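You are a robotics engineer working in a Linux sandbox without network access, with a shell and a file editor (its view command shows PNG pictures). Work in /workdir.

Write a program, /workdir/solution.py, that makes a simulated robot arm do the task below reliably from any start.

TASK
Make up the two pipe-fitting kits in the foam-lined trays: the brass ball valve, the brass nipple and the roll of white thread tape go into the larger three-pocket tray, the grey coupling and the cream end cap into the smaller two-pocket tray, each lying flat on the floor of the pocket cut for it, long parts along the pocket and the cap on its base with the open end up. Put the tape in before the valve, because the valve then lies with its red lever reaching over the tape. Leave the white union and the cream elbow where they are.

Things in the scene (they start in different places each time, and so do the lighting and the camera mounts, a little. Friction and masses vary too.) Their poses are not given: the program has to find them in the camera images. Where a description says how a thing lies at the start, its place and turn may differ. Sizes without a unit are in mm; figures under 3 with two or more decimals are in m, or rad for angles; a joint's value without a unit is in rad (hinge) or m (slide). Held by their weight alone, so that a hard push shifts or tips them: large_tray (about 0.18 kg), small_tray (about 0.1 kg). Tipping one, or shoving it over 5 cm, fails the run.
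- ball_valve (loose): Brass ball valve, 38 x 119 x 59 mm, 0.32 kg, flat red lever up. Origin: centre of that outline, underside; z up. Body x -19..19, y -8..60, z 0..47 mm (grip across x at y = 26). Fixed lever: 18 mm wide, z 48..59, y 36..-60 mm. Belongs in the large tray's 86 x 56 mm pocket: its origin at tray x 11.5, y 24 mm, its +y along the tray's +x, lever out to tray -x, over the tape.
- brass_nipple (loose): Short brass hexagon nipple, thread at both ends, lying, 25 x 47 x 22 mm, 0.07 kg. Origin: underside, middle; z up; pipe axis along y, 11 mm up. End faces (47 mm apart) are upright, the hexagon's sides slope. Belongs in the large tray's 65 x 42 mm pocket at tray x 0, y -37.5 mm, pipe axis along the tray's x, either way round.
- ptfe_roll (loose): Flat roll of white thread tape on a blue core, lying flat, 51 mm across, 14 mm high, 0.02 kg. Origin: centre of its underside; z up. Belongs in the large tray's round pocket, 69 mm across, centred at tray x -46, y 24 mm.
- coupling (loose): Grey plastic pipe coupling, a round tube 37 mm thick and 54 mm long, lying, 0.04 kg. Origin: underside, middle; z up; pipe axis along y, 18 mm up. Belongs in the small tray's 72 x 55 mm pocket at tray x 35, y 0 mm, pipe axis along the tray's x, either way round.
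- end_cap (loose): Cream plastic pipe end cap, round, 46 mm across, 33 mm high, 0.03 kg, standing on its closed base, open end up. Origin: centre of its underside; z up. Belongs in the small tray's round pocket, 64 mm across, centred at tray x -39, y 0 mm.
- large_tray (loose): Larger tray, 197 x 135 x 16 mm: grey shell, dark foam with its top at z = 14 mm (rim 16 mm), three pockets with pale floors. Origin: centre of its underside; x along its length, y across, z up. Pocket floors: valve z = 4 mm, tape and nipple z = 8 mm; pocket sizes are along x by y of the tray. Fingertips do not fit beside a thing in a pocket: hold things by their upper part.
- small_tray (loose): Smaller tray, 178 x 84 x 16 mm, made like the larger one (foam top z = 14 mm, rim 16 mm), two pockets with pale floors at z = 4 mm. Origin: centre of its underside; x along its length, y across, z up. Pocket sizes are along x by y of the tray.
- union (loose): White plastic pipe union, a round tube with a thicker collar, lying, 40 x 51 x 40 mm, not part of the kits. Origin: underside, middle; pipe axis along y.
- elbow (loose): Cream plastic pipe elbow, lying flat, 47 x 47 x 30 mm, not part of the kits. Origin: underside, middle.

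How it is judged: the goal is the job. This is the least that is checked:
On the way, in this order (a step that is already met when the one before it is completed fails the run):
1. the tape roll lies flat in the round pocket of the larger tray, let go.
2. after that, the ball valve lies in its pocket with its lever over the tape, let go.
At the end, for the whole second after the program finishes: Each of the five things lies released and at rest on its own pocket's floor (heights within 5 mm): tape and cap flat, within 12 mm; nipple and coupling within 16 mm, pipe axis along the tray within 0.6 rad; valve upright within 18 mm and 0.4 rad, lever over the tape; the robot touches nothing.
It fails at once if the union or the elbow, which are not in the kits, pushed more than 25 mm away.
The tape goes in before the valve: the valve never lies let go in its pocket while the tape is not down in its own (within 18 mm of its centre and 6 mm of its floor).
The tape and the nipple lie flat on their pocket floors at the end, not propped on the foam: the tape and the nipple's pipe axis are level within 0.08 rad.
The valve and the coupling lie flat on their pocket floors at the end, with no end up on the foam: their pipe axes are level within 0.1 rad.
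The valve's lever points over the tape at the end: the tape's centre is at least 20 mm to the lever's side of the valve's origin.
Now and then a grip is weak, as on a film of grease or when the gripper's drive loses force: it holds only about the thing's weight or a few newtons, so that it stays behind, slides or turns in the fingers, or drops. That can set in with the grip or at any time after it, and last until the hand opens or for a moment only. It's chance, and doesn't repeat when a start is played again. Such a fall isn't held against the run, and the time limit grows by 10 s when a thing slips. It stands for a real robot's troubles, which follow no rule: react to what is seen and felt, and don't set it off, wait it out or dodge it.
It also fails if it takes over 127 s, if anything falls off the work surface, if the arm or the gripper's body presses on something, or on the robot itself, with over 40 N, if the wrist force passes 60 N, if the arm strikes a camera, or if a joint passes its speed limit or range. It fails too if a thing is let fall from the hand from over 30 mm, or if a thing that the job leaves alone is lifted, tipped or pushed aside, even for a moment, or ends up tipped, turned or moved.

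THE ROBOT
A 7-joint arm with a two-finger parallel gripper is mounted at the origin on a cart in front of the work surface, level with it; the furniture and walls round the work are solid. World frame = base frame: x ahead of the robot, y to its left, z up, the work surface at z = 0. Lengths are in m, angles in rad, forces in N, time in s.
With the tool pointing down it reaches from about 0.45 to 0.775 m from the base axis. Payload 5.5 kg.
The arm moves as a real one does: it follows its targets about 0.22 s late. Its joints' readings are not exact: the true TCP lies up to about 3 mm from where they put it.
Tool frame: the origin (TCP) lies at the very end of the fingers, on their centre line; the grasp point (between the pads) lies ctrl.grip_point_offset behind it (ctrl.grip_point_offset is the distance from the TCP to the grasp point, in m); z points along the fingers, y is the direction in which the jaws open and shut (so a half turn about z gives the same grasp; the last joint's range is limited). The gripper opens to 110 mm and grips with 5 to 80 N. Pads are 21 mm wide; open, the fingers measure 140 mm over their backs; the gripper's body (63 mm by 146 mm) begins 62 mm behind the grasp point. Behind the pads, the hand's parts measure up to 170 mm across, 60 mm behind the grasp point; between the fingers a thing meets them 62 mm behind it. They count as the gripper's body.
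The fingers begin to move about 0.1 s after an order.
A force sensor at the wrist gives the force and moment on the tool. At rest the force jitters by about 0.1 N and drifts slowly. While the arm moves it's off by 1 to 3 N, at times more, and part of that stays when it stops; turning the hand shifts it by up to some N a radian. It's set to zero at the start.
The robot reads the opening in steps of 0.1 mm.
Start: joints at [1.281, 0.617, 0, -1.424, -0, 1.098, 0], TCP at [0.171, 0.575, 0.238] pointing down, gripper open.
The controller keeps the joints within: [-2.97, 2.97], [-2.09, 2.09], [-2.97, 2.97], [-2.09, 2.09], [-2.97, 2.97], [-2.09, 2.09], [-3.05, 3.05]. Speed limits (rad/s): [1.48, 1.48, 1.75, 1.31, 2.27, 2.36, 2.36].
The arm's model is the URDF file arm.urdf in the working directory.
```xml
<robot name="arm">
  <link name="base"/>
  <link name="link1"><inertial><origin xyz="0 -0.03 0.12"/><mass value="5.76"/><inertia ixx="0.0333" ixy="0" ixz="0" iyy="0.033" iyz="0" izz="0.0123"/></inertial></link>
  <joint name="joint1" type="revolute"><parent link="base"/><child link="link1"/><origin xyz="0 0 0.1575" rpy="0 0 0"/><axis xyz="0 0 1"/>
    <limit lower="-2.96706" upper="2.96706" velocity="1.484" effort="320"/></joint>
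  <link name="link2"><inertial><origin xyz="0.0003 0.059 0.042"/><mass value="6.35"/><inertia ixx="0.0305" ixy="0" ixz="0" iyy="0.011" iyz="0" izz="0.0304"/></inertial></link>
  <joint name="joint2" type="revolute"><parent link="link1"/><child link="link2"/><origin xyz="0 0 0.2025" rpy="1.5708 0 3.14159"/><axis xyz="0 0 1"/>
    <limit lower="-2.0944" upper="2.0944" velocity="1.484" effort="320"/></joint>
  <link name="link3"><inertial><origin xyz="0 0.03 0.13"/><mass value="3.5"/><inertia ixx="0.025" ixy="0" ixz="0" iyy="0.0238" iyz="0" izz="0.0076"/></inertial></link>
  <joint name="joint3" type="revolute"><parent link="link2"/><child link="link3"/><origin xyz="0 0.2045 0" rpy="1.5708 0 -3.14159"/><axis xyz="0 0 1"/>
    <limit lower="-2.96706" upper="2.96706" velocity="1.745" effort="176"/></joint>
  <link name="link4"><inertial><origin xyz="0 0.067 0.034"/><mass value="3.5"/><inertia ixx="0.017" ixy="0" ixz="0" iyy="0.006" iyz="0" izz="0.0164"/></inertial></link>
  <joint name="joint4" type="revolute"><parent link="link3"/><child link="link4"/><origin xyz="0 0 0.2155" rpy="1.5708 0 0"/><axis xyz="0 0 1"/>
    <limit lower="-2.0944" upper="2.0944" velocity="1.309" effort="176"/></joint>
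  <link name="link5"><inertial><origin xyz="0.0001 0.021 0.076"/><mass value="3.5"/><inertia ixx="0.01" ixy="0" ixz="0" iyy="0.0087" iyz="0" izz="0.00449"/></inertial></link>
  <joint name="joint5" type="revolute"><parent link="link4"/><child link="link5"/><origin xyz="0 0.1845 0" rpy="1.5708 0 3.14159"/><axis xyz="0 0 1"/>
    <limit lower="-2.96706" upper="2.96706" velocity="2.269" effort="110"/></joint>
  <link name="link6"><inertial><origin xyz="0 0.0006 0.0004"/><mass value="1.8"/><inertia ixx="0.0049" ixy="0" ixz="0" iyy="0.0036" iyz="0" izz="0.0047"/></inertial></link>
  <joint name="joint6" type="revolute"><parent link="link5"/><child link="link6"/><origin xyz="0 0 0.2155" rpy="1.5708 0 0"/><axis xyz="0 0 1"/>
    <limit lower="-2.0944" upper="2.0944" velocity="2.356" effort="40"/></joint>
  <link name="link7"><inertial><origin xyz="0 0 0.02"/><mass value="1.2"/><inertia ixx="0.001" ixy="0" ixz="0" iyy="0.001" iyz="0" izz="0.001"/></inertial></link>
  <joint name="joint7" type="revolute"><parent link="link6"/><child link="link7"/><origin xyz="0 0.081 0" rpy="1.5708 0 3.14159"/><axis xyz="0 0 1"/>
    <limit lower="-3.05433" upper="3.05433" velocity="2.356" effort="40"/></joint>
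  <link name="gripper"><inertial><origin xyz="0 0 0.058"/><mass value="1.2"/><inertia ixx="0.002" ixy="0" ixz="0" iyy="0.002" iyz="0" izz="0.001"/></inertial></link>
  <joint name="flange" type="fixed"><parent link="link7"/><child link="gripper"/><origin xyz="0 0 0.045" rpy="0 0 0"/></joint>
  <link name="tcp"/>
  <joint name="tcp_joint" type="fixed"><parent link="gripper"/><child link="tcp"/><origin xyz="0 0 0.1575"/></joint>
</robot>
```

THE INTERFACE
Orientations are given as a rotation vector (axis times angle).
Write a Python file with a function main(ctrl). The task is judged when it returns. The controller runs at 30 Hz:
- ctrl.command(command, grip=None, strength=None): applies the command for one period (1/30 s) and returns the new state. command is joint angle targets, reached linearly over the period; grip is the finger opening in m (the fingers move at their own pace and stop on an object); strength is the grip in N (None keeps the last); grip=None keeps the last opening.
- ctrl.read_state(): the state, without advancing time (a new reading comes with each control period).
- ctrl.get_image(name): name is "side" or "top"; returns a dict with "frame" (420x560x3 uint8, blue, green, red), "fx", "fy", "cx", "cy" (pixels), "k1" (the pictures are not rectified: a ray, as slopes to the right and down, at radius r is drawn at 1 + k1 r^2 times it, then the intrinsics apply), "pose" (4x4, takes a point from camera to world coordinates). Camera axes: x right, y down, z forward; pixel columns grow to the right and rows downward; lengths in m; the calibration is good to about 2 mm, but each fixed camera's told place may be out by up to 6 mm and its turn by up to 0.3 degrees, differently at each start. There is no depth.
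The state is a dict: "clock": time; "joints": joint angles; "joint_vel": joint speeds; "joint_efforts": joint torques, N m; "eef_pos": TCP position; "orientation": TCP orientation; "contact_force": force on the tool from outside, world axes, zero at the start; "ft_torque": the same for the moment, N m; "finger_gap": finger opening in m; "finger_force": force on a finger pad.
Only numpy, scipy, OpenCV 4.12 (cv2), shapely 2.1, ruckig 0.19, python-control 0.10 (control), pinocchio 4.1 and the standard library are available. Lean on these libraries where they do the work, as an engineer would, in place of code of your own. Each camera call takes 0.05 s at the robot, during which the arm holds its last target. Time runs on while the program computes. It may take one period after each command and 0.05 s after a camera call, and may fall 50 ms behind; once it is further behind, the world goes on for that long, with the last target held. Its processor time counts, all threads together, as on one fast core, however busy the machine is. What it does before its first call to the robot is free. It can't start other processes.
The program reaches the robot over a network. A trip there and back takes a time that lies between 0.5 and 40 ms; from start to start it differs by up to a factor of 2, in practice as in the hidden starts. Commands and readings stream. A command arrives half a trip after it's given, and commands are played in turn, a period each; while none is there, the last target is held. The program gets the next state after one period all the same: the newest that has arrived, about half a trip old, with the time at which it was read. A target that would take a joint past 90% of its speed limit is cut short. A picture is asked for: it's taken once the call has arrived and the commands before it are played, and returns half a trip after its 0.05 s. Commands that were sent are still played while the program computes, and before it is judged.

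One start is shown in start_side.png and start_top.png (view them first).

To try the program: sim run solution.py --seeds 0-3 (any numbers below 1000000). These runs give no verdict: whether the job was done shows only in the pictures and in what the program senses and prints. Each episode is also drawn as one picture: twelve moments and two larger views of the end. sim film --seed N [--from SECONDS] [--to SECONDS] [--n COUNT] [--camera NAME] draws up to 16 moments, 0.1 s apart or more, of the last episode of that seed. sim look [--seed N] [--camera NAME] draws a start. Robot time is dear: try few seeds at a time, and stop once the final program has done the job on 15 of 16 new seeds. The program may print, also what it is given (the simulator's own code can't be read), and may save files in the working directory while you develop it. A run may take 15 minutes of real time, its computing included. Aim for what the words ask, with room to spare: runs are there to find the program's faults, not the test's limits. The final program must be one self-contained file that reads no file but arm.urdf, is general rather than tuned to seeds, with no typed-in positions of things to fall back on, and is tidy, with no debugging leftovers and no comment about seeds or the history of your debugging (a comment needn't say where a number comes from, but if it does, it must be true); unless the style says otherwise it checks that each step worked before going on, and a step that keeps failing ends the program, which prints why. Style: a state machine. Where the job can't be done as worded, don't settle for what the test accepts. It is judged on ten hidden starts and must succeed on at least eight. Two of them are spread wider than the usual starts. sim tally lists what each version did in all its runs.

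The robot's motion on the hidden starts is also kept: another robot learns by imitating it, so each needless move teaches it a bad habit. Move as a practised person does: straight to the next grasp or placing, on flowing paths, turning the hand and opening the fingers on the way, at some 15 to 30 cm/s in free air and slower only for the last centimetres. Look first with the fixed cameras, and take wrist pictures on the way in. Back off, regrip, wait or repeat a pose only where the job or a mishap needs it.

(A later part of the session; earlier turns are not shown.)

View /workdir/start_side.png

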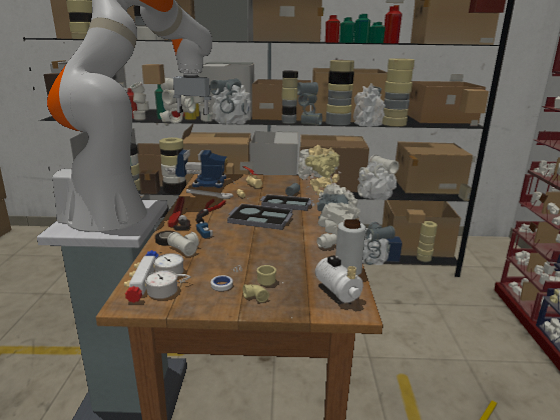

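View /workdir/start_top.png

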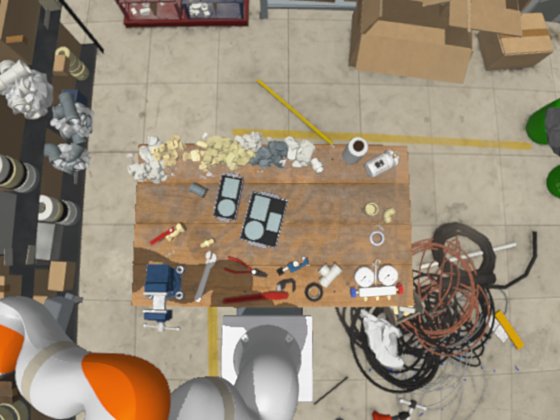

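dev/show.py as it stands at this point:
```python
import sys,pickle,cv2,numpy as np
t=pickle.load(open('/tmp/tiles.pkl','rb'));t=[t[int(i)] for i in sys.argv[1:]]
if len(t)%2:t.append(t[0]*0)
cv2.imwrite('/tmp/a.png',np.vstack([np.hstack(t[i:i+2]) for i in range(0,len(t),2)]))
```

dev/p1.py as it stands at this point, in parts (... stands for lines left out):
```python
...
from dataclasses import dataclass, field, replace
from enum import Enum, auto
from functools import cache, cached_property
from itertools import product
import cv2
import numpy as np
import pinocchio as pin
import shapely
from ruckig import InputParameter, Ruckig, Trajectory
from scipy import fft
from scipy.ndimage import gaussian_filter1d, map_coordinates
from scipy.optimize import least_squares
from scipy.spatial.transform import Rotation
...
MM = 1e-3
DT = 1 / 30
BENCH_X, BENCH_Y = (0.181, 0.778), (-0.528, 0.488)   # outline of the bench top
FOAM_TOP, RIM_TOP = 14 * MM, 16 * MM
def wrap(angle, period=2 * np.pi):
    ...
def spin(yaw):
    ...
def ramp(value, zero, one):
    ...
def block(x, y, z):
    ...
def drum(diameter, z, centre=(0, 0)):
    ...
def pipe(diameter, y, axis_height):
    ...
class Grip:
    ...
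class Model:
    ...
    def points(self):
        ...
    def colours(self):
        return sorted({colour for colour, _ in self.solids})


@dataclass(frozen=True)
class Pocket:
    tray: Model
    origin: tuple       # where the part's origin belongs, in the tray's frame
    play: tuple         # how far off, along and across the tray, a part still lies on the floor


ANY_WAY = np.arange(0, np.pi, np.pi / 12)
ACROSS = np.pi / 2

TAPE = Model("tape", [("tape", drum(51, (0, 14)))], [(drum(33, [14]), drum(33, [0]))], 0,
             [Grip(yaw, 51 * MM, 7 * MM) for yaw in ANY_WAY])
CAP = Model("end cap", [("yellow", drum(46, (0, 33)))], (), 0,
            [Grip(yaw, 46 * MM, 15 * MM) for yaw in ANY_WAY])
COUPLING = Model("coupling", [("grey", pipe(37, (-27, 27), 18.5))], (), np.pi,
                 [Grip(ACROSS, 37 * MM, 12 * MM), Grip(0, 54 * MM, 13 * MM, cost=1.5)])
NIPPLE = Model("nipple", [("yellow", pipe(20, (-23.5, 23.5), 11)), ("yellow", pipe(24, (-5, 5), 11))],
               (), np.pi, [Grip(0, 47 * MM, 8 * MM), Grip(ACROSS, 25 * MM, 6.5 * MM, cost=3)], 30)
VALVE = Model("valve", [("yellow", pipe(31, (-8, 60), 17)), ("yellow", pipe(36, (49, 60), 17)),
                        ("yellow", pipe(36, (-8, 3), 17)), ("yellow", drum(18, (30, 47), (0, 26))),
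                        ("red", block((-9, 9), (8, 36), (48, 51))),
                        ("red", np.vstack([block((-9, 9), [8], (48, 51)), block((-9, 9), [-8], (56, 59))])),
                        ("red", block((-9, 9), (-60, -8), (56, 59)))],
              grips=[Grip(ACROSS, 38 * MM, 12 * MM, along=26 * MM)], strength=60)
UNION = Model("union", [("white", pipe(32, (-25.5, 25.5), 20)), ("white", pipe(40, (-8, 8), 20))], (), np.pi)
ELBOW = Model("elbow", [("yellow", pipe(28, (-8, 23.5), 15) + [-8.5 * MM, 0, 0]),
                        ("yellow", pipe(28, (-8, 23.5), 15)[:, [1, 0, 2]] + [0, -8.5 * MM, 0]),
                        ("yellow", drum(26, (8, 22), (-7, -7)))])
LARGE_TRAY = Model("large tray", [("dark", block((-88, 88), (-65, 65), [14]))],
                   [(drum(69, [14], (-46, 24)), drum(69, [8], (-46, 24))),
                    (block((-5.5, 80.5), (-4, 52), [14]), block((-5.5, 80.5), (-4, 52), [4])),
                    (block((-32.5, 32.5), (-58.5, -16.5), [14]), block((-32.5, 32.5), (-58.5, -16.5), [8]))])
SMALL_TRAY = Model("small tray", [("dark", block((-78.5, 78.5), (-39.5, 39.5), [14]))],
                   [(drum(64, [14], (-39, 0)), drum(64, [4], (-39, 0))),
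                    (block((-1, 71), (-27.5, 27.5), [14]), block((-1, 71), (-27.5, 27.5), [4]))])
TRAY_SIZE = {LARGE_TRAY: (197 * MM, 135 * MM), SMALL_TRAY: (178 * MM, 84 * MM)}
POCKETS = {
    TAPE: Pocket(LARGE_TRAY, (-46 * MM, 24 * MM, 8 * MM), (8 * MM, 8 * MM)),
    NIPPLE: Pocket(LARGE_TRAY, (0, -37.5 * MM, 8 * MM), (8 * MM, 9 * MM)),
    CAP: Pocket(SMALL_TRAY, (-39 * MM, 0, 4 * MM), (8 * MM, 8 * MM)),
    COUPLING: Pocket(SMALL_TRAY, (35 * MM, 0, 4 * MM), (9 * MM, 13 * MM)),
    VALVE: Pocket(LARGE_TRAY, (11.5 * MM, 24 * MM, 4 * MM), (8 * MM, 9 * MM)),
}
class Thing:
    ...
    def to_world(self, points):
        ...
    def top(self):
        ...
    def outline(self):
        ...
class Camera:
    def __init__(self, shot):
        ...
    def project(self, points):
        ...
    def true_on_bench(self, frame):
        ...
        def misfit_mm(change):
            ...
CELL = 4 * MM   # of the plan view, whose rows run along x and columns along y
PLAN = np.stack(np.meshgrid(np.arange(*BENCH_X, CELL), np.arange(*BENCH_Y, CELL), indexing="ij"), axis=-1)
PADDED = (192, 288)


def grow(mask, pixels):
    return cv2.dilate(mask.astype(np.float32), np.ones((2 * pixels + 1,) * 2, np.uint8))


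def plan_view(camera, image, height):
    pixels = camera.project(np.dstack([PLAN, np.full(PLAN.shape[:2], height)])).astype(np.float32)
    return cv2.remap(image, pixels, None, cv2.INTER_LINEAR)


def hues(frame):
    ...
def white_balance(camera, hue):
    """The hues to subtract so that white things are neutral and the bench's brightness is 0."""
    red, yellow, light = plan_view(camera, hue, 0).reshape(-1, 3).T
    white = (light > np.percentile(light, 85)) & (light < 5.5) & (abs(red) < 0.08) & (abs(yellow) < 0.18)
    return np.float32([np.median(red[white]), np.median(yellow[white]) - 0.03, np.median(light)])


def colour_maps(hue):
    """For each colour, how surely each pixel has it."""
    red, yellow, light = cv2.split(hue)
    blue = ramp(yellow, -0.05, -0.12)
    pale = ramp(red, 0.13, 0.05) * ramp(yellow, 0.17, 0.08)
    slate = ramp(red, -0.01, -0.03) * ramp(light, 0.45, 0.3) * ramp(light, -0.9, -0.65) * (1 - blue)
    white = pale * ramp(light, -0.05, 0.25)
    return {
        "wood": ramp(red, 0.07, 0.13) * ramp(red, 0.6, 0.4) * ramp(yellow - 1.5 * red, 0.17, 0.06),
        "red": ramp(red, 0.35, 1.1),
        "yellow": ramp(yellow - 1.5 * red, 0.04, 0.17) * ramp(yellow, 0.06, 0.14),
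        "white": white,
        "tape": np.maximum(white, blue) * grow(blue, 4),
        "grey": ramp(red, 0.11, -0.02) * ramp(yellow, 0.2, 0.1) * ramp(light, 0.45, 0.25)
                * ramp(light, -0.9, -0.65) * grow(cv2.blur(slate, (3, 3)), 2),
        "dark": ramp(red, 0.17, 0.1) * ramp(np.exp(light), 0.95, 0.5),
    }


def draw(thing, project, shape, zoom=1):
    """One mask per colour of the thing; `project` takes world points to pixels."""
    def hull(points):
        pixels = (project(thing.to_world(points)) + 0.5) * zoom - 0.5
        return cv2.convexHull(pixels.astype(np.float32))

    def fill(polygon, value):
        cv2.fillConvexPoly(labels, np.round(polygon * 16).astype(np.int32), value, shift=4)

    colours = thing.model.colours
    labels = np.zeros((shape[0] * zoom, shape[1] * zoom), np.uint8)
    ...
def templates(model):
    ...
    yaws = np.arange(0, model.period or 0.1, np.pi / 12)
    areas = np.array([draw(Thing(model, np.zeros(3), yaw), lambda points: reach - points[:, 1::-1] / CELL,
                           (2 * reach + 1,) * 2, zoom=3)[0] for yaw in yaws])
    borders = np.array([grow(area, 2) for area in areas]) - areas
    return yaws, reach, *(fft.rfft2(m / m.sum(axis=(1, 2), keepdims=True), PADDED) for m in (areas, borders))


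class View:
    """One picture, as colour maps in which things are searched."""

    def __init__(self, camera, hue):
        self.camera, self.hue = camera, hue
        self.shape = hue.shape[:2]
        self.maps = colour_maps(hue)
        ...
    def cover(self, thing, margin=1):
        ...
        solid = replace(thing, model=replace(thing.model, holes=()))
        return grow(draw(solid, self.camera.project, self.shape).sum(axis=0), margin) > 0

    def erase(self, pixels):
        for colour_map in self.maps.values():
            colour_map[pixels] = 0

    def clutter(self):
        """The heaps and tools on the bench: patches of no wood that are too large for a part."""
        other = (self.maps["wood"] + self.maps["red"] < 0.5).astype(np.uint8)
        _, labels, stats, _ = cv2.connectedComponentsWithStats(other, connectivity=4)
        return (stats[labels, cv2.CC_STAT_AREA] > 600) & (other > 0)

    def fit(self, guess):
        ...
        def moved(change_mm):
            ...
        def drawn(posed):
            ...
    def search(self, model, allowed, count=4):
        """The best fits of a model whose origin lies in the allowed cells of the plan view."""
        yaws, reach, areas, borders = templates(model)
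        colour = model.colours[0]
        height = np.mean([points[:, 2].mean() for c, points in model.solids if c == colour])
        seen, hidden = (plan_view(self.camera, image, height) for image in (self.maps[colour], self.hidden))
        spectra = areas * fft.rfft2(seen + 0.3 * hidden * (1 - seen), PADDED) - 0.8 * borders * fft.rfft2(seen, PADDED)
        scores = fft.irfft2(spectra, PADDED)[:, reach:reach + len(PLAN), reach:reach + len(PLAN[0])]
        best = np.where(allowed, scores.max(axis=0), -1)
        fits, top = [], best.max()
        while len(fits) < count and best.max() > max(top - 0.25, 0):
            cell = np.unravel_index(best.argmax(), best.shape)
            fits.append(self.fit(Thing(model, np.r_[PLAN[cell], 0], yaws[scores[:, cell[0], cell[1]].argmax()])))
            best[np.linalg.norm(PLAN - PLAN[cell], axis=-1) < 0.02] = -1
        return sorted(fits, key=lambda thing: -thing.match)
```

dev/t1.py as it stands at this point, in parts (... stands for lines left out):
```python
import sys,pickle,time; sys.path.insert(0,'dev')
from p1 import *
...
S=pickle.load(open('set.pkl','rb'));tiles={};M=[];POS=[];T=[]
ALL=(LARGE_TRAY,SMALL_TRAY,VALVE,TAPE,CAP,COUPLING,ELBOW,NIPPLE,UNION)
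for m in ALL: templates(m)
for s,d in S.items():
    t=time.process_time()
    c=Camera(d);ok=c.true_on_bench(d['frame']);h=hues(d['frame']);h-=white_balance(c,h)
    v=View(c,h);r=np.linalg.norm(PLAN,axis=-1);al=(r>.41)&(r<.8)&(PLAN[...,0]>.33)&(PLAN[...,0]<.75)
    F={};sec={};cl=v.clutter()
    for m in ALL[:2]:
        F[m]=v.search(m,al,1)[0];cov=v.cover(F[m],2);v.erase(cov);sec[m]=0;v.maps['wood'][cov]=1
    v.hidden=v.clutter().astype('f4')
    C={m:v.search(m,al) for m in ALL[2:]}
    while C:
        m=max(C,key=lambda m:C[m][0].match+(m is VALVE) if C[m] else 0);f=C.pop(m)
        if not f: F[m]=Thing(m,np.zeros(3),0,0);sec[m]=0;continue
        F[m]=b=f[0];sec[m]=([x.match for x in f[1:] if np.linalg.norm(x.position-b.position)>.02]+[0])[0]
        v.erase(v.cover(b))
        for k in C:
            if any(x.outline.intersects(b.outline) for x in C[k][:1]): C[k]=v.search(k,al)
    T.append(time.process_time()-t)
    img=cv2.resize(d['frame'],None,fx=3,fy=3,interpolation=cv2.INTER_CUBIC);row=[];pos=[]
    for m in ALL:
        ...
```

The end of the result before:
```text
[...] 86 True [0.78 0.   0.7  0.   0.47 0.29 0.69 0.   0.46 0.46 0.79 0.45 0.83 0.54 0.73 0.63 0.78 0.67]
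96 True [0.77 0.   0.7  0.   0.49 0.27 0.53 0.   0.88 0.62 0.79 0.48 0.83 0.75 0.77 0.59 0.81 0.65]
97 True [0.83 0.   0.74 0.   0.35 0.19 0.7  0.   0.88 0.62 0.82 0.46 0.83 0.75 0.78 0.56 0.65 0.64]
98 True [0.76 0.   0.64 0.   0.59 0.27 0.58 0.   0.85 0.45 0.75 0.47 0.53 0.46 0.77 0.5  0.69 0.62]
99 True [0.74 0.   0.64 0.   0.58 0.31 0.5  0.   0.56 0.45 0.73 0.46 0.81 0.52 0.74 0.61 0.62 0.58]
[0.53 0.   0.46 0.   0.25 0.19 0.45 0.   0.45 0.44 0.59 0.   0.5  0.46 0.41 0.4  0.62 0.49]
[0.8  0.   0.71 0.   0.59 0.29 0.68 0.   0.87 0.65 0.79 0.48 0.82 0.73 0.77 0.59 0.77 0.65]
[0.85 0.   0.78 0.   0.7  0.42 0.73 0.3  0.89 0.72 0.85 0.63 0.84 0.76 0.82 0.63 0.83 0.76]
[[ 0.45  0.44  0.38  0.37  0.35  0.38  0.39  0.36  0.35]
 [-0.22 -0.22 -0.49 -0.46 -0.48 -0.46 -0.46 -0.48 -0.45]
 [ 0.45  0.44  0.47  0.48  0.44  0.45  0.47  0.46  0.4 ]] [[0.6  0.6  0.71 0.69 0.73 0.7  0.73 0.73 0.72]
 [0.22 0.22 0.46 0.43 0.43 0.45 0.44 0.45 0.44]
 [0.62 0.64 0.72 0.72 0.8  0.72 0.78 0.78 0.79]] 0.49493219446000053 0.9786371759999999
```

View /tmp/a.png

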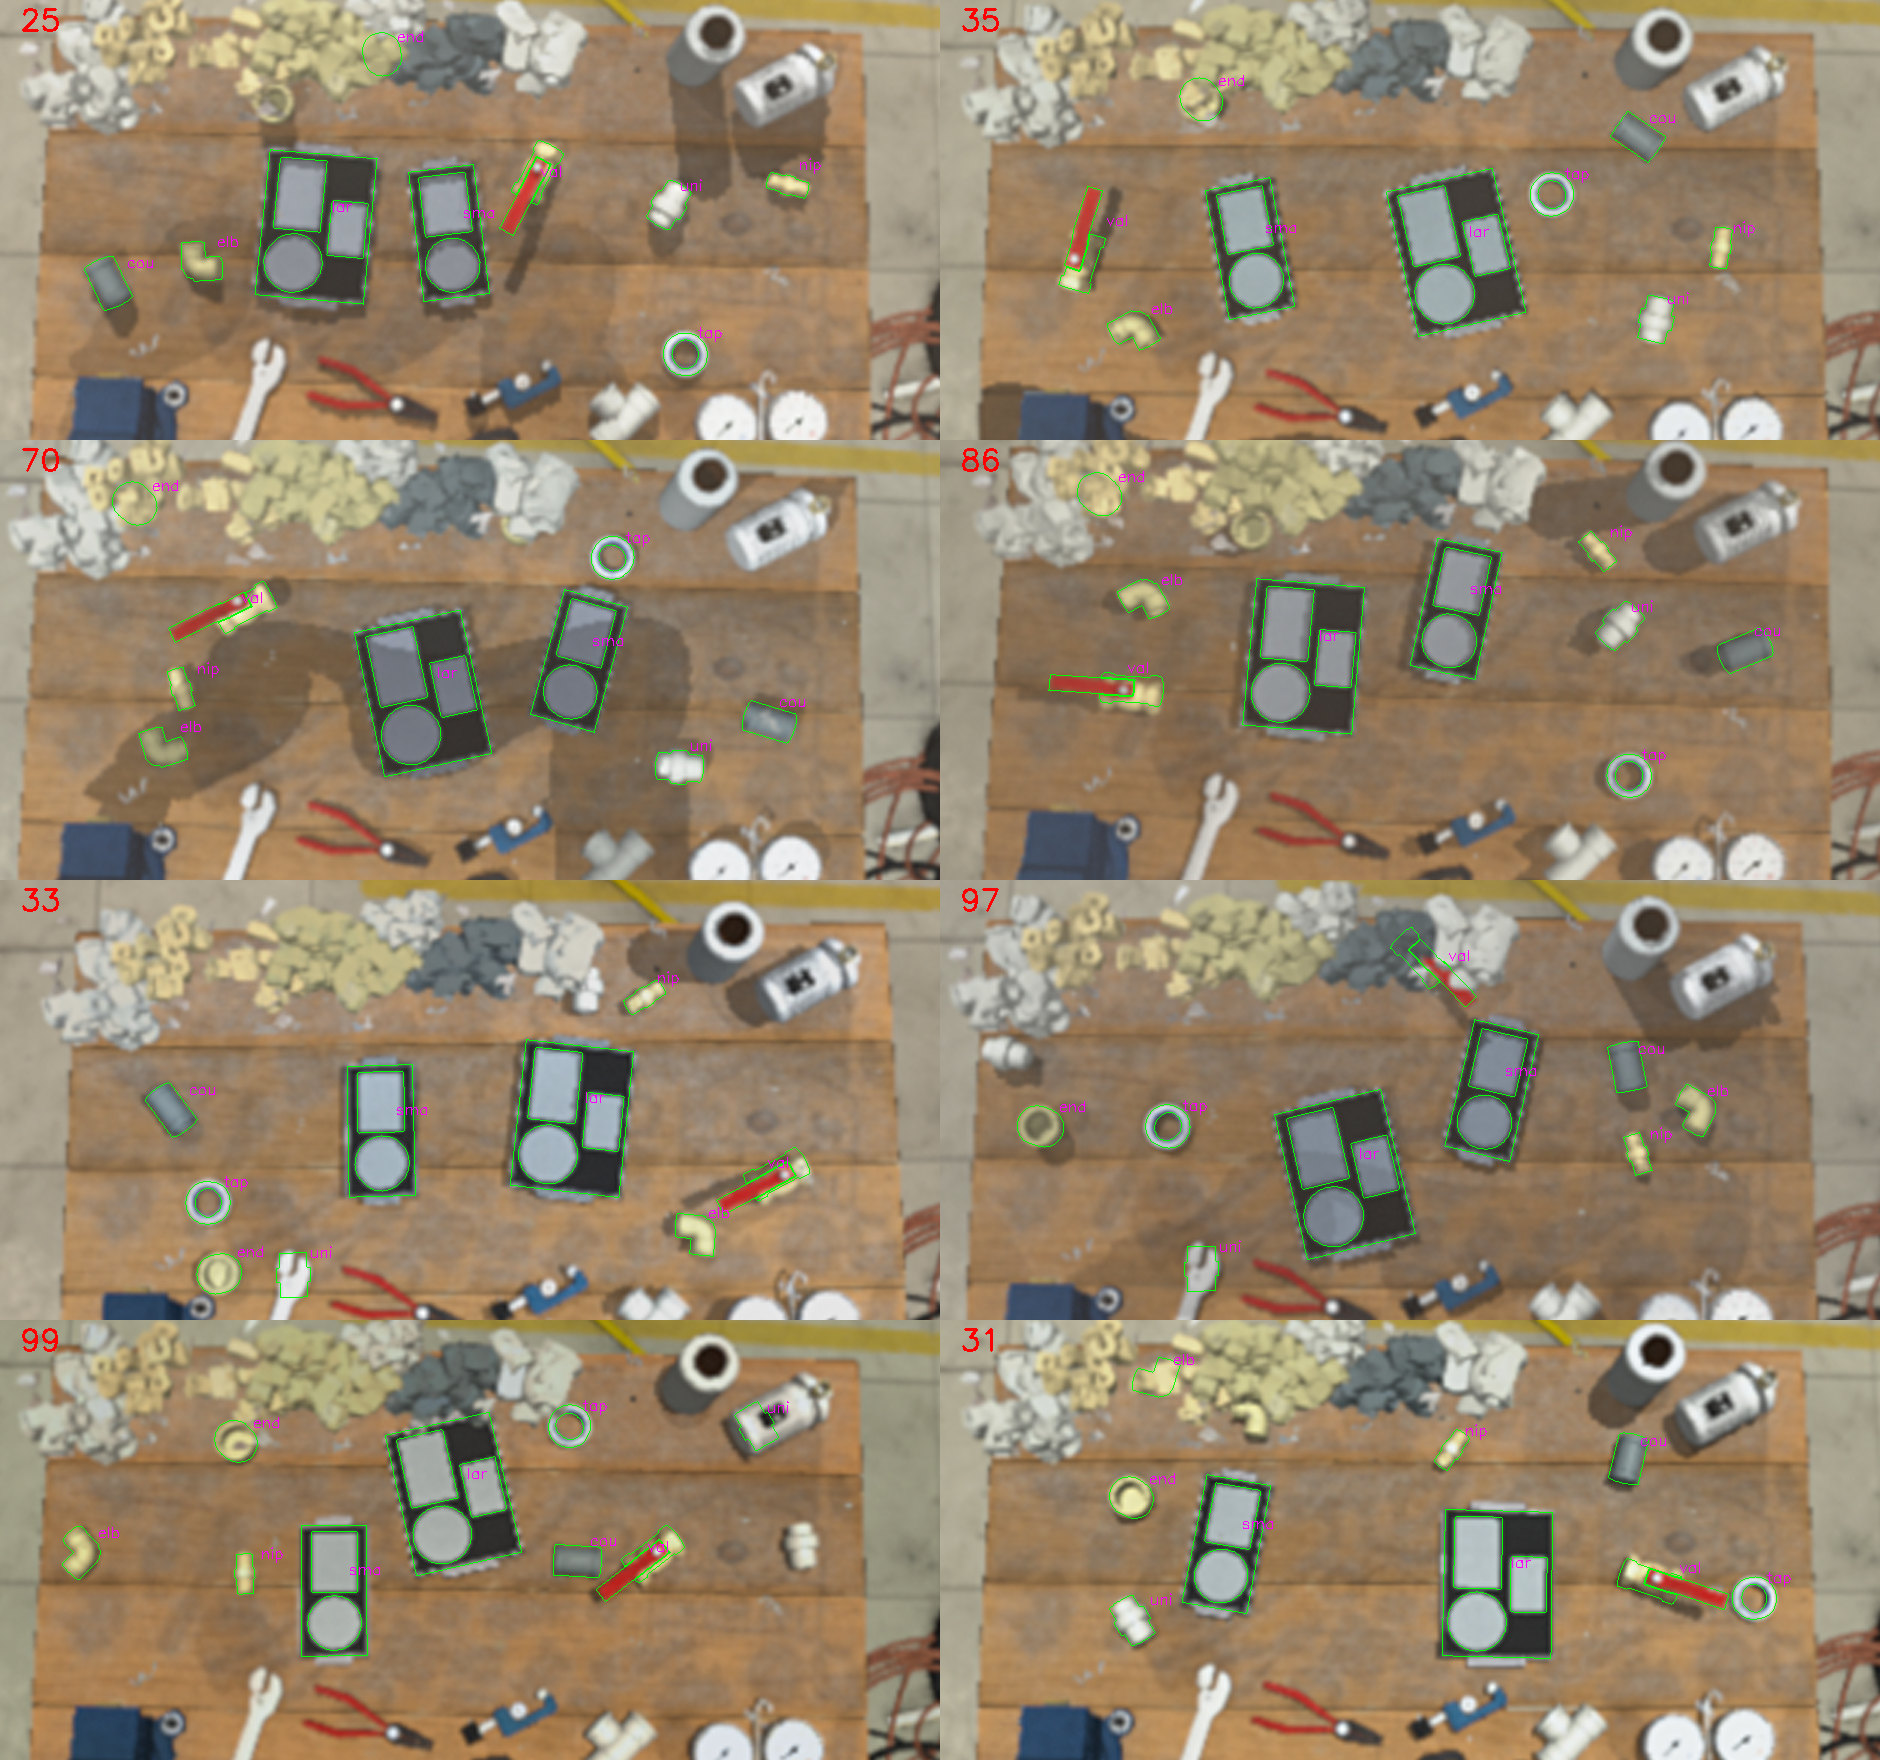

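```bash
cd /workdir; cat > dev/t3.py <<'E'
import sys,pickle,time; sys.path.insert(0,'dev')
from p1 import *
S=pickle.load(open('set.pkl','rb'));o=[]
for s in map(int,sys.argv[1:]):
    d=S[s];c=Camera(d);ok=c.true_on_bench(d['frame']);h=hues(d['frame']);wb=white_balance(c,h);h-=wb;print(s,wb);v=View(c,h);m=v.maps
    a=np.dstack([m['grey']+m['dark']*.5+m['tape'],m['yellow']+m['wood']*.25+m['tape']*.5,m['red']+m['yellow']+m['wood']*.25])
    o.append(cv2.resize(np.hstack([d['frame'][130:280,115:440],(a[130:280,115:440].clip(0,1)*255).astype('u1')]),None,fx=3,fy=3,interpolation=cv2.INTER_NEAREST))
cv2.imwrite('/tmp/a.png',np.vstack(o))
E
python3 dev/t3.py 33 79 86 25
```

View /tmp/a.png

```text
33 [ 2.5771558e-05 -2.0884851e-02  4.9088421e+00]
79 [-2.11030431e-03  1.11259315e-02  4.74870634e+00]
86 [3.1818100e-03 3.9012674e-03 4.7733450e+00]
25 [ 4.3424093e-03 -2.6433077e-03  4.8394094e+00]
```

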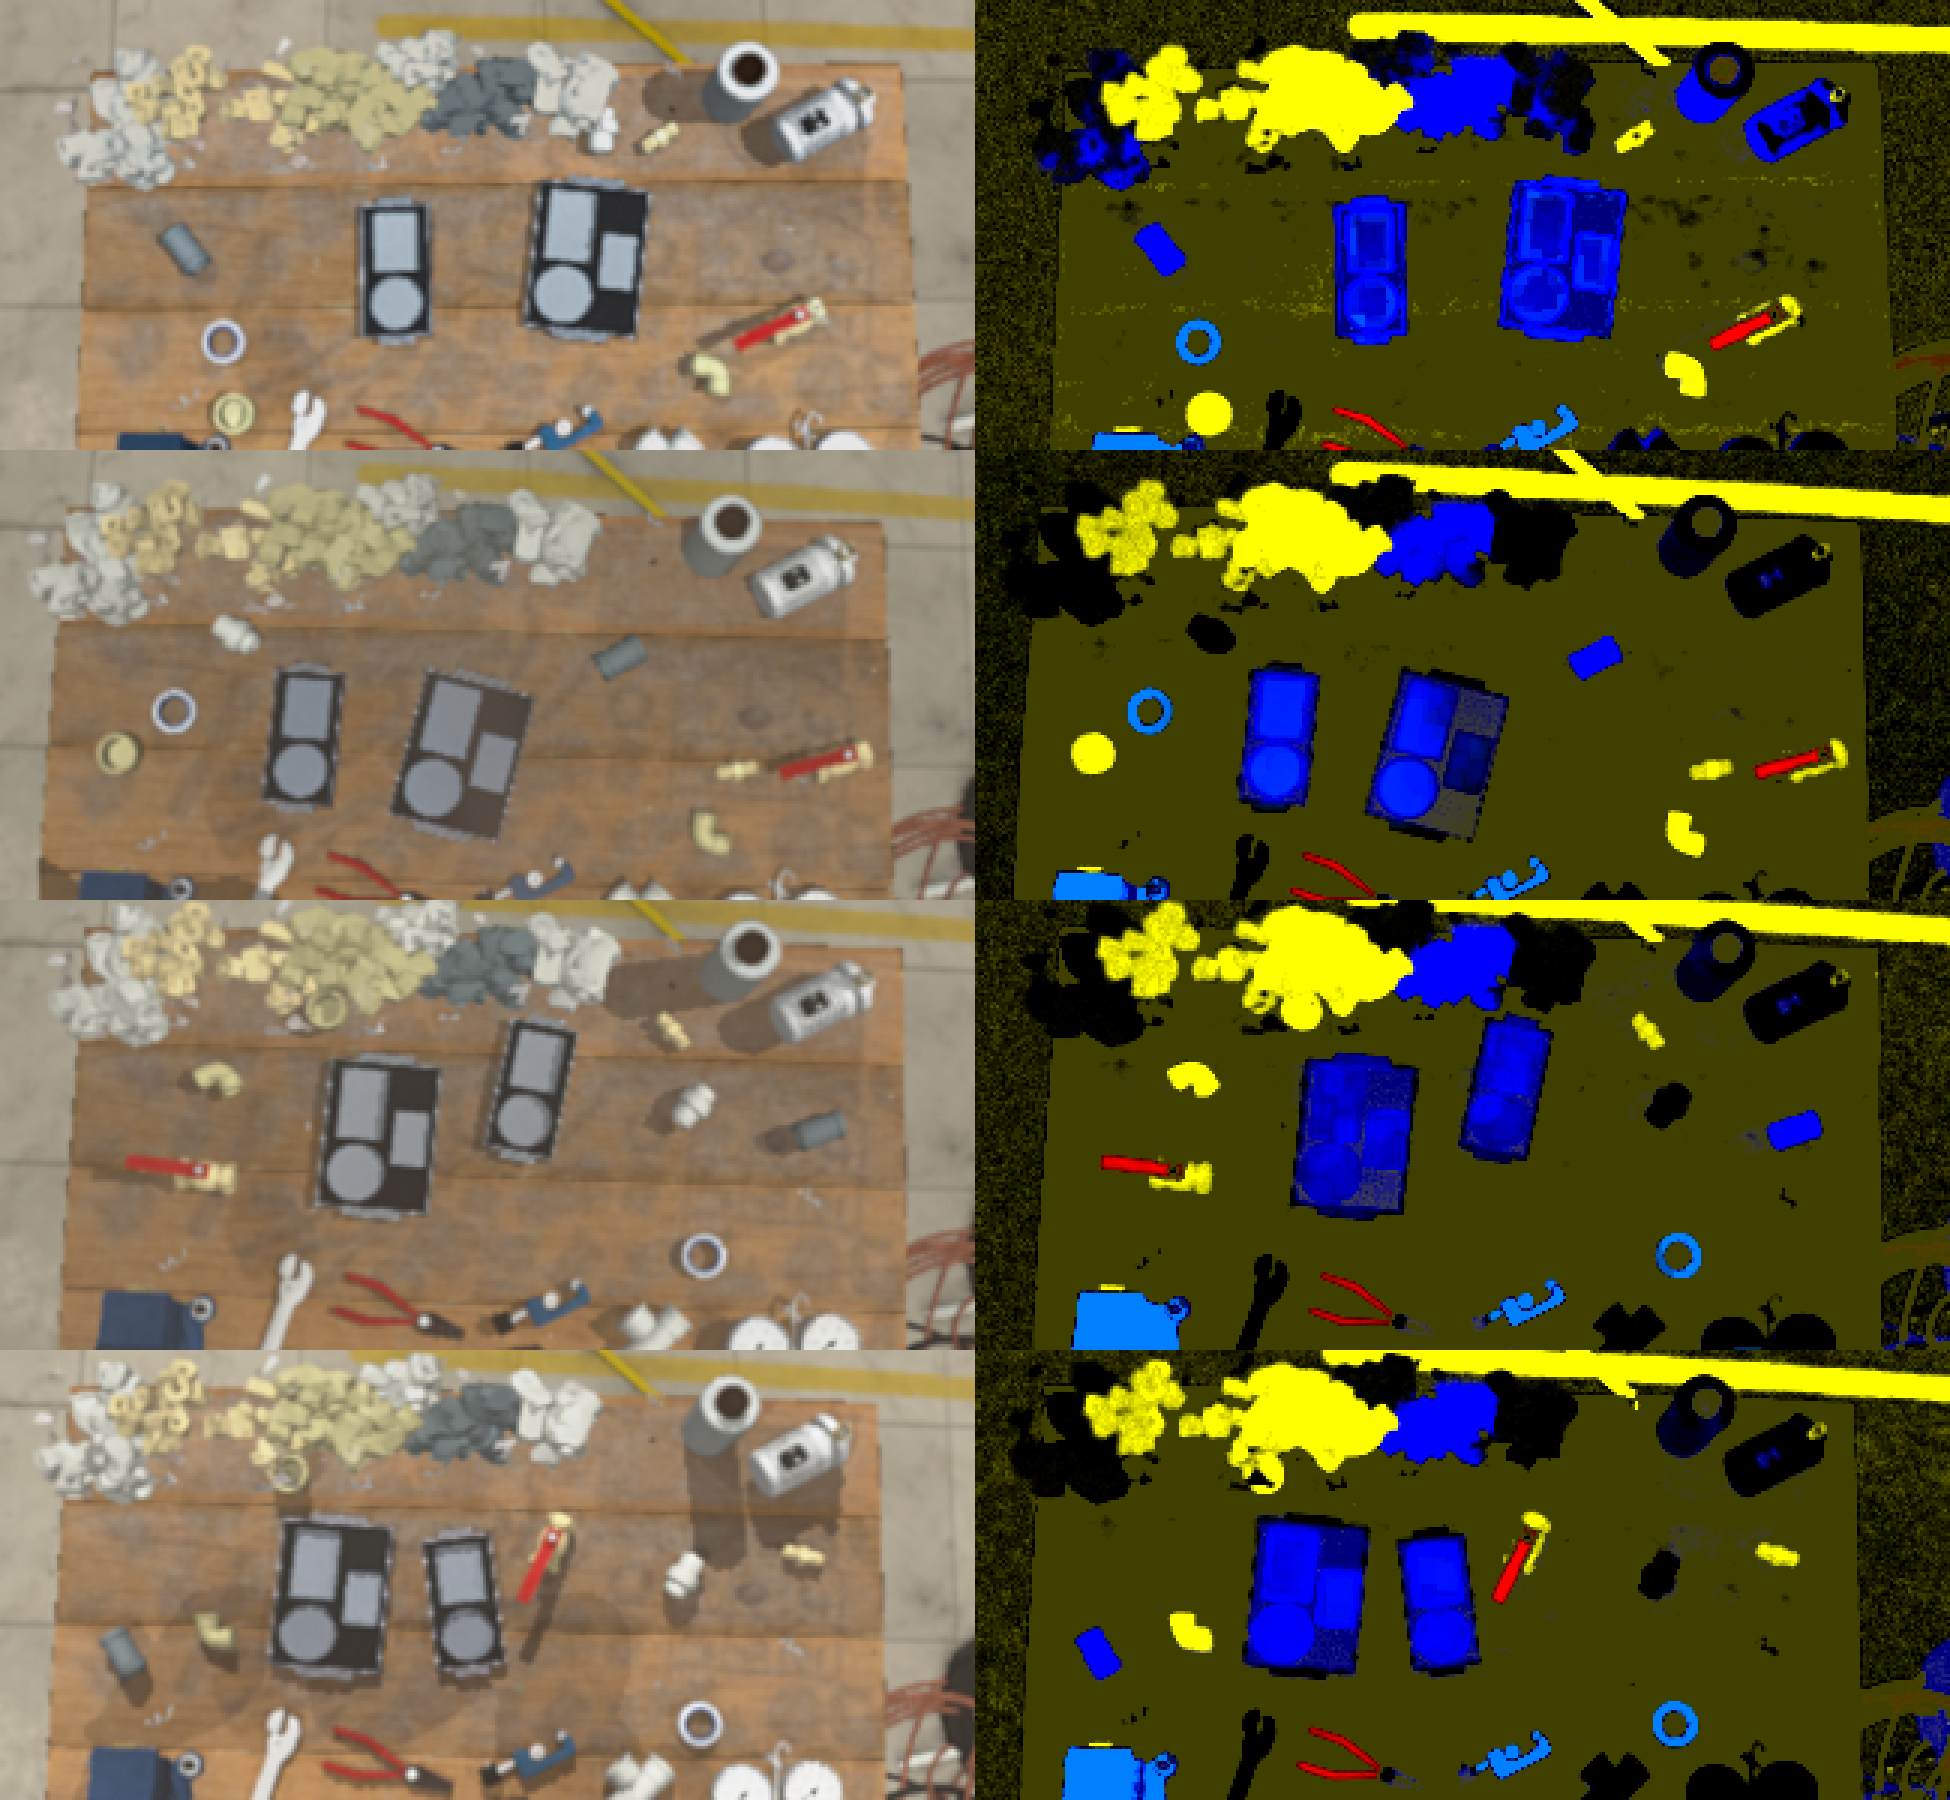

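```bash
cd /workdir; python3 - <<'E'
s=open('dev/p1.py').read()
a=s.index("VALVE = Model");b=s.index("ELBOW = Model")
s=s[:a]+'''VALVE = Model("valve", [("brass", pipe(31, (-8, 60), 17)), ("brass", pipe(36, (49, 60), 17)),
                        ("brass", pipe(36, (-8, 3), 17)), ("brass", drum(18, (30, 47), (0, 26))),
                        ("red", block((-9, 9), (8, 36), (48, 51))),
                        ("red", np.vstack([block((-9, 9), [8], (48, 51)), block((-9, 9), [-8], (56, 59))])),
                        ("red", block((-9, 9), (-60, -8), (56, 59)))],
              grips=[Grip(ACROSS, 38 * MM, 12 * MM, along=26 * MM)], strength=60)
'''+s[b:]
s=s.replace("return sorted({colour for colour, _ in self.solids})",'''"""Its colours, the uppermost first."""
        return list(dict.fromkeys(colour for colour, _ in reversed(self.solids)))''')
a=s.index("def colour_maps");b=s.index("def draw")
s=s[:a]+'''def colour_maps(hue):
    """For each colour, how surely each pixel has it."""
    redness, yellowness, light = cv2.split(hue)
    red = ramp(redness, 0.35, 1.1)
    blue = ramp(yellowness, -0.05, -0.12)
    yellow = ramp(yellowness - 1.5 * redness, 0.04, 0.17) * ramp(yellowness, 0.06, 0.14)
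    yellow = cv2.morphologyEx(yellow * grow(cv2.blur(yellow, (3, 3)) > 0.5, 2), cv2.MORPH_CLOSE, disc(3))
    white = ramp(redness, 0.13, 0.05) * ramp(yellowness, 0.17, 0.08) * ramp(light, -0.05, 0.25)
    dim = ramp(light, 0.45, 0.27) * ramp(light, -1.1, -0.8)
    slate = ramp(redness, -0.01, -0.03) * dim * (1 - blue)
    level = np.exp(light)
    brightest, darkest = grow(level, 8), -grow(-level, 8)
    return {
        "wood": ramp(redness, 0.06, 0.12) * (1 - red) * (1 - yellow),
        "red": red,
        "yellow": yellow,
        "brass": cv2.morphologyEx(np.minimum(yellow + red, 1), cv2.MORPH_CLOSE, disc(5)) - red,
        "tape": np.maximum(white, blue) * grow(blue, 4),
        "grey": ramp(redness, 0.11, -0.02) * ramp(yellowness, 0.2, 0.1) * dim * grow(cv2.blur(slate, (3, 3)), 2),
        "dark": ramp(redness, 0.17, 0.12) * ramp(level, 1.0, 0.8)
                * ramp((brightest - level) / (brightest - darkest + 0.05), 0.3, 0.75),
    }


'''+s[b:]
s=s.replace('''def plan_view(''','''def disc(pixels):
    return cv2.getStructuringElement(cv2.MORPH_ELLIPSE, (pixels, pixels))


def plan_view(''')
a=s.index("    def clutter(");b=s.index("    def fit(")
s=s[:a]+'''    def discount_heaps(self):
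        """Mark the patches that are too large for a part: a part may lie half buried in them."""
        other = (self.maps["wood"] + self.maps["red"] < 0.5).astype(np.uint8)
        _, labels, stats, _ = cv2.connectedComponentsWithStats(other, connectivity=4)
        self.hidden = np.float32((stats[labels, cv2.CC_STAT_AREA] > 600) & (other > 0))
        for colour in ("yellow", "brass", "grey"):
            heaps = cv2.morphologyEx(np.uint8(self.maps[colour] > 0.5), cv2.MORPH_OPEN, disc(17))
            self.maps[colour] *= 1 - grow(heaps, 1)

'''+s[b:]
s=s.replace('''        best = np.where(allowed, scores.max(axis=0), -1)''','''        best = np.where(allowed, scores.max(axis=0) - remoteness(PLAN), -1)''')
s=s.replace("key=lambda thing: -thing.match)","key=lambda thing: -merit(thing))")
s=s.replace('''class View:''','''def remoteness(points):
    """A mark against places at the very end of the arm's reach, where a part is unlikely."""
    return 0.25 * ramp(np.linalg.norm(points[..., :2], axis=-1), 0.71, 0.79)


def merit(thing):
    return thing.match - remoteness(thing.position)


class View:''')
open('dev/p1.py','w').write(s)
s=open('dev/t1.py').read()
s=s.replace(",UNION)",")").replace(";cl=v.clutter()","").replace("v.hidden=v.clutter().astype('f4')","v.discount_heaps()").replace("C[m][0].match+","merit(C[m][0])+").replace("[x.match for","[merit(x) for").replace("[b.match,","[merit(b),")
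open('dev/t1.py','w').write(s)
E
python3 dev/t1.py;python3 dev/show.py 25 35 70 86 33 79 50 54
```

View /tmp/a.png

```text
2 True [0.81 0.   0.75 0.   0.63 0.35 0.45 0.   0.85 0.55 0.8  0.   0.6  0.51 0.8  0.61]
6 True [0.81 0.   0.74 0.   0.65 0.28 0.61 0.   0.86 0.67 0.79 0.   0.77 0.73 0.69 0.6 ]
17 True [0.82 0.   0.73 0.   0.51 0.34 0.63 0.   0.86 0.66 0.75 0.   0.79 0.74 0.67 0.61]
19 True [0.82 0.   0.72 0.   0.68 0.31 0.69 0.   0.86 0.48 0.79 0.   0.59 0.   0.78 0.55]
22 True [0.81 0.   0.72 0.   0.66 0.29 0.63 0.   0.86 0.57 0.77 0.   0.58 0.47 0.74 0.53]
25 True [0.8  0.   0.72 0.   0.57 0.3  0.7  0.   0.53 0.41 0.79 0.   0.81 0.5  0.77 0.63]
31 True [0.81 0.   0.72 0.   0.61 0.29 0.56 0.   0.86 0.51 0.8  0.   0.42 0.38 0.72 0.57]
33 True [0.81 0.   0.72 0.   0.44 0.4  0.73 0.   0.69 0.68 0.83 0.36 0.83 0.58 0.76 0.57]
35 True [0.81 0.   0.7  0.   0.64 0.27 0.69 0.   0.59 0.41 0.77 0.   0.82 0.58 0.78 0.6 ]
36 True [0.81 0.   0.72 0.   0.59 0.3  0.72 0.   0.86 0.   0.76 0.   0.41 0.36 0.75 0.55]
37 True [0.81 0.   0.73 0.   0.64 0.31 0.65 0.   0.86 0.55 0.77 0.   0.57 0.54 0.83 0.59]
43 True [0.81 0.   0.72 0.   0.72 0.31 0.72 0.   0.79 0.72 0.74 0.   0.83 0.74 0.79 0.58]
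46 True [0.82 0.   0.73 0.   0.68 0.3  0.69 0.   0.86 0.68 0.82 0.   0.82 0.73 0.61 0.54]
50 True [0.77 0.   0.73 0.   0.65 0.28 0.69 0.   0.6  0.3  0.81 0.   0.83 0.61 0.48 0.44]
52 True [0.84 0.   0.77 0.   0.62 0.29 0.71 0.   0.87 0.66 0.59 0.   0.83 0.76 0.8  0.6 ]
54 True [0.82 0.   0.74 0.   0.17 0.13 0.63 0.   0.87 0.61 0.71 0.   0.82 0.73 0.81 0.59]
61 True [0.82 0.   0.72 0.   0.53 0.37 0.71 0.   0.86 0.52 0.8  0.   0.39 0.38 0.75 0.63]
63 True [0.81 0.   0.71 0.   0.61 0.27 0.68 0.   0.87 0.   0.64 0.   0.43 0.34 0.82 0.53]
65 True [0.79 0.   0.72 0.   0.68 0.25 0.5  0.   0.88 0.65 0.81 0.   0.81 0.75 0.82 0.59]
67 True [0.83 0.   0.73 0.   0.4  0.24 0.7  0.   0.87 0.63 0.76 0.   0.83 0.75 0.78 0.57]
69 True [0.81 0.   0.72 0.   0.6  0.25 0.69 0.   0.87 0.71 0.77 0.   0.84 0.74 0.61 0.58]
70 True [0.83 0.   0.73 0.   0.6  0.23 0.71 0.   0.38 0.34 0.8  0.   0.83 0.   0.76 0.6 ]
71 True [ 0.81  0.    0.72  0.    0.61  0.22  0.57 -0.02  0.88  0.61  0.77  0.    0.8   0.72  0.66  0.6 ]
77 True [0.81 0.   0.73 0.   0.44 0.2  0.68 0.   0.87 0.7  0.8  0.   0.82 0.73 0.82 0.58]
78 True [0.82 0.   0.72 0.   0.33 0.2  0.7  0.   0.86 0.68 0.81 0.45 0.83 0.73 0.77 0.59]
79 True [0.77 0.   0.74 0.   0.49 0.3  0.71 0.   0.87 0.64 0.8  0.   0.81 0.75 0.7  0.62]
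83 True [0.78 0.   0.74 0.   0.62 0.25 0.57 0.   0.85 0.61 0.79 0.   0.84 0.73 0.79 0.58]
86 True [0.81 0.   0.72 0.   0.5  0.27 0.69 0.   0.53 0.39 0.79 0.   0.83 0.52 0.75 0.63]
95 True [0.8  0.   0.69 0.   0.66 0.3  0.68 0.   0.87 0.7  0.78 0.38 0.84 0.75 0.69 0.59]
96 True [0.78 0.   0.72 0.   0.47 0.25 0.53 0.   0.88 0.63 0.79 0.   0.83 0.75 0.77 0.58]
97 True [0.82 0.   0.72 0.   0.38 0.19 0.7  0.   0.88 0.62 0.82 0.   0.83 0.75 0.79 0.57]
98 True [0.81 0.   0.72 0.   0.56 0.26 0.58 0.   0.85 0.   0.75 0.   0.4  0.36 0.79 0.5 ]
99 True [0.77 0.   0.69 0.   0.57 0.29 0.5  0.   0.57 0.   0.73 0.   0.81 0.53 0.74 0.61]
[ 0.69  0.    0.67  0.    0.17  0.13  0.45 -0.02  0.38  0.    0.59  0.    0.39  0.    0.48  0.44]
[0.81 0.   0.72 0.   0.62 0.27 0.68 0.   0.87 0.65 0.79 0.   0.82 0.73 0.78 0.59]
[0.84 0.   0.77 0.   0.72 0.4  0.73 0.   0.89 0.73 0.85 0.51 0.84 0.76 0.83 0.63]
[[ 0.45  0.44  0.38  0.37  0.35  0.38  0.39  0.36]
 [-0.22 -0.22 -0.49 -0.46 -0.48 -0.46 -0.46 -0.48]
 [ 0.45  0.44  0.47  0.48  0.44  0.45  0.47  0.46]] [[0.6  0.6  0.71 0.69 0.7  0.7  0.73 0.73]
 [0.22 0.22 0.46 0.43 0.43 0.45 0.44 0.45]
 [0.62 0.64 0.72 0.72 0.72 0.72 0.75 0.73]] 0.4220159834999997 0.6002451119999996
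```

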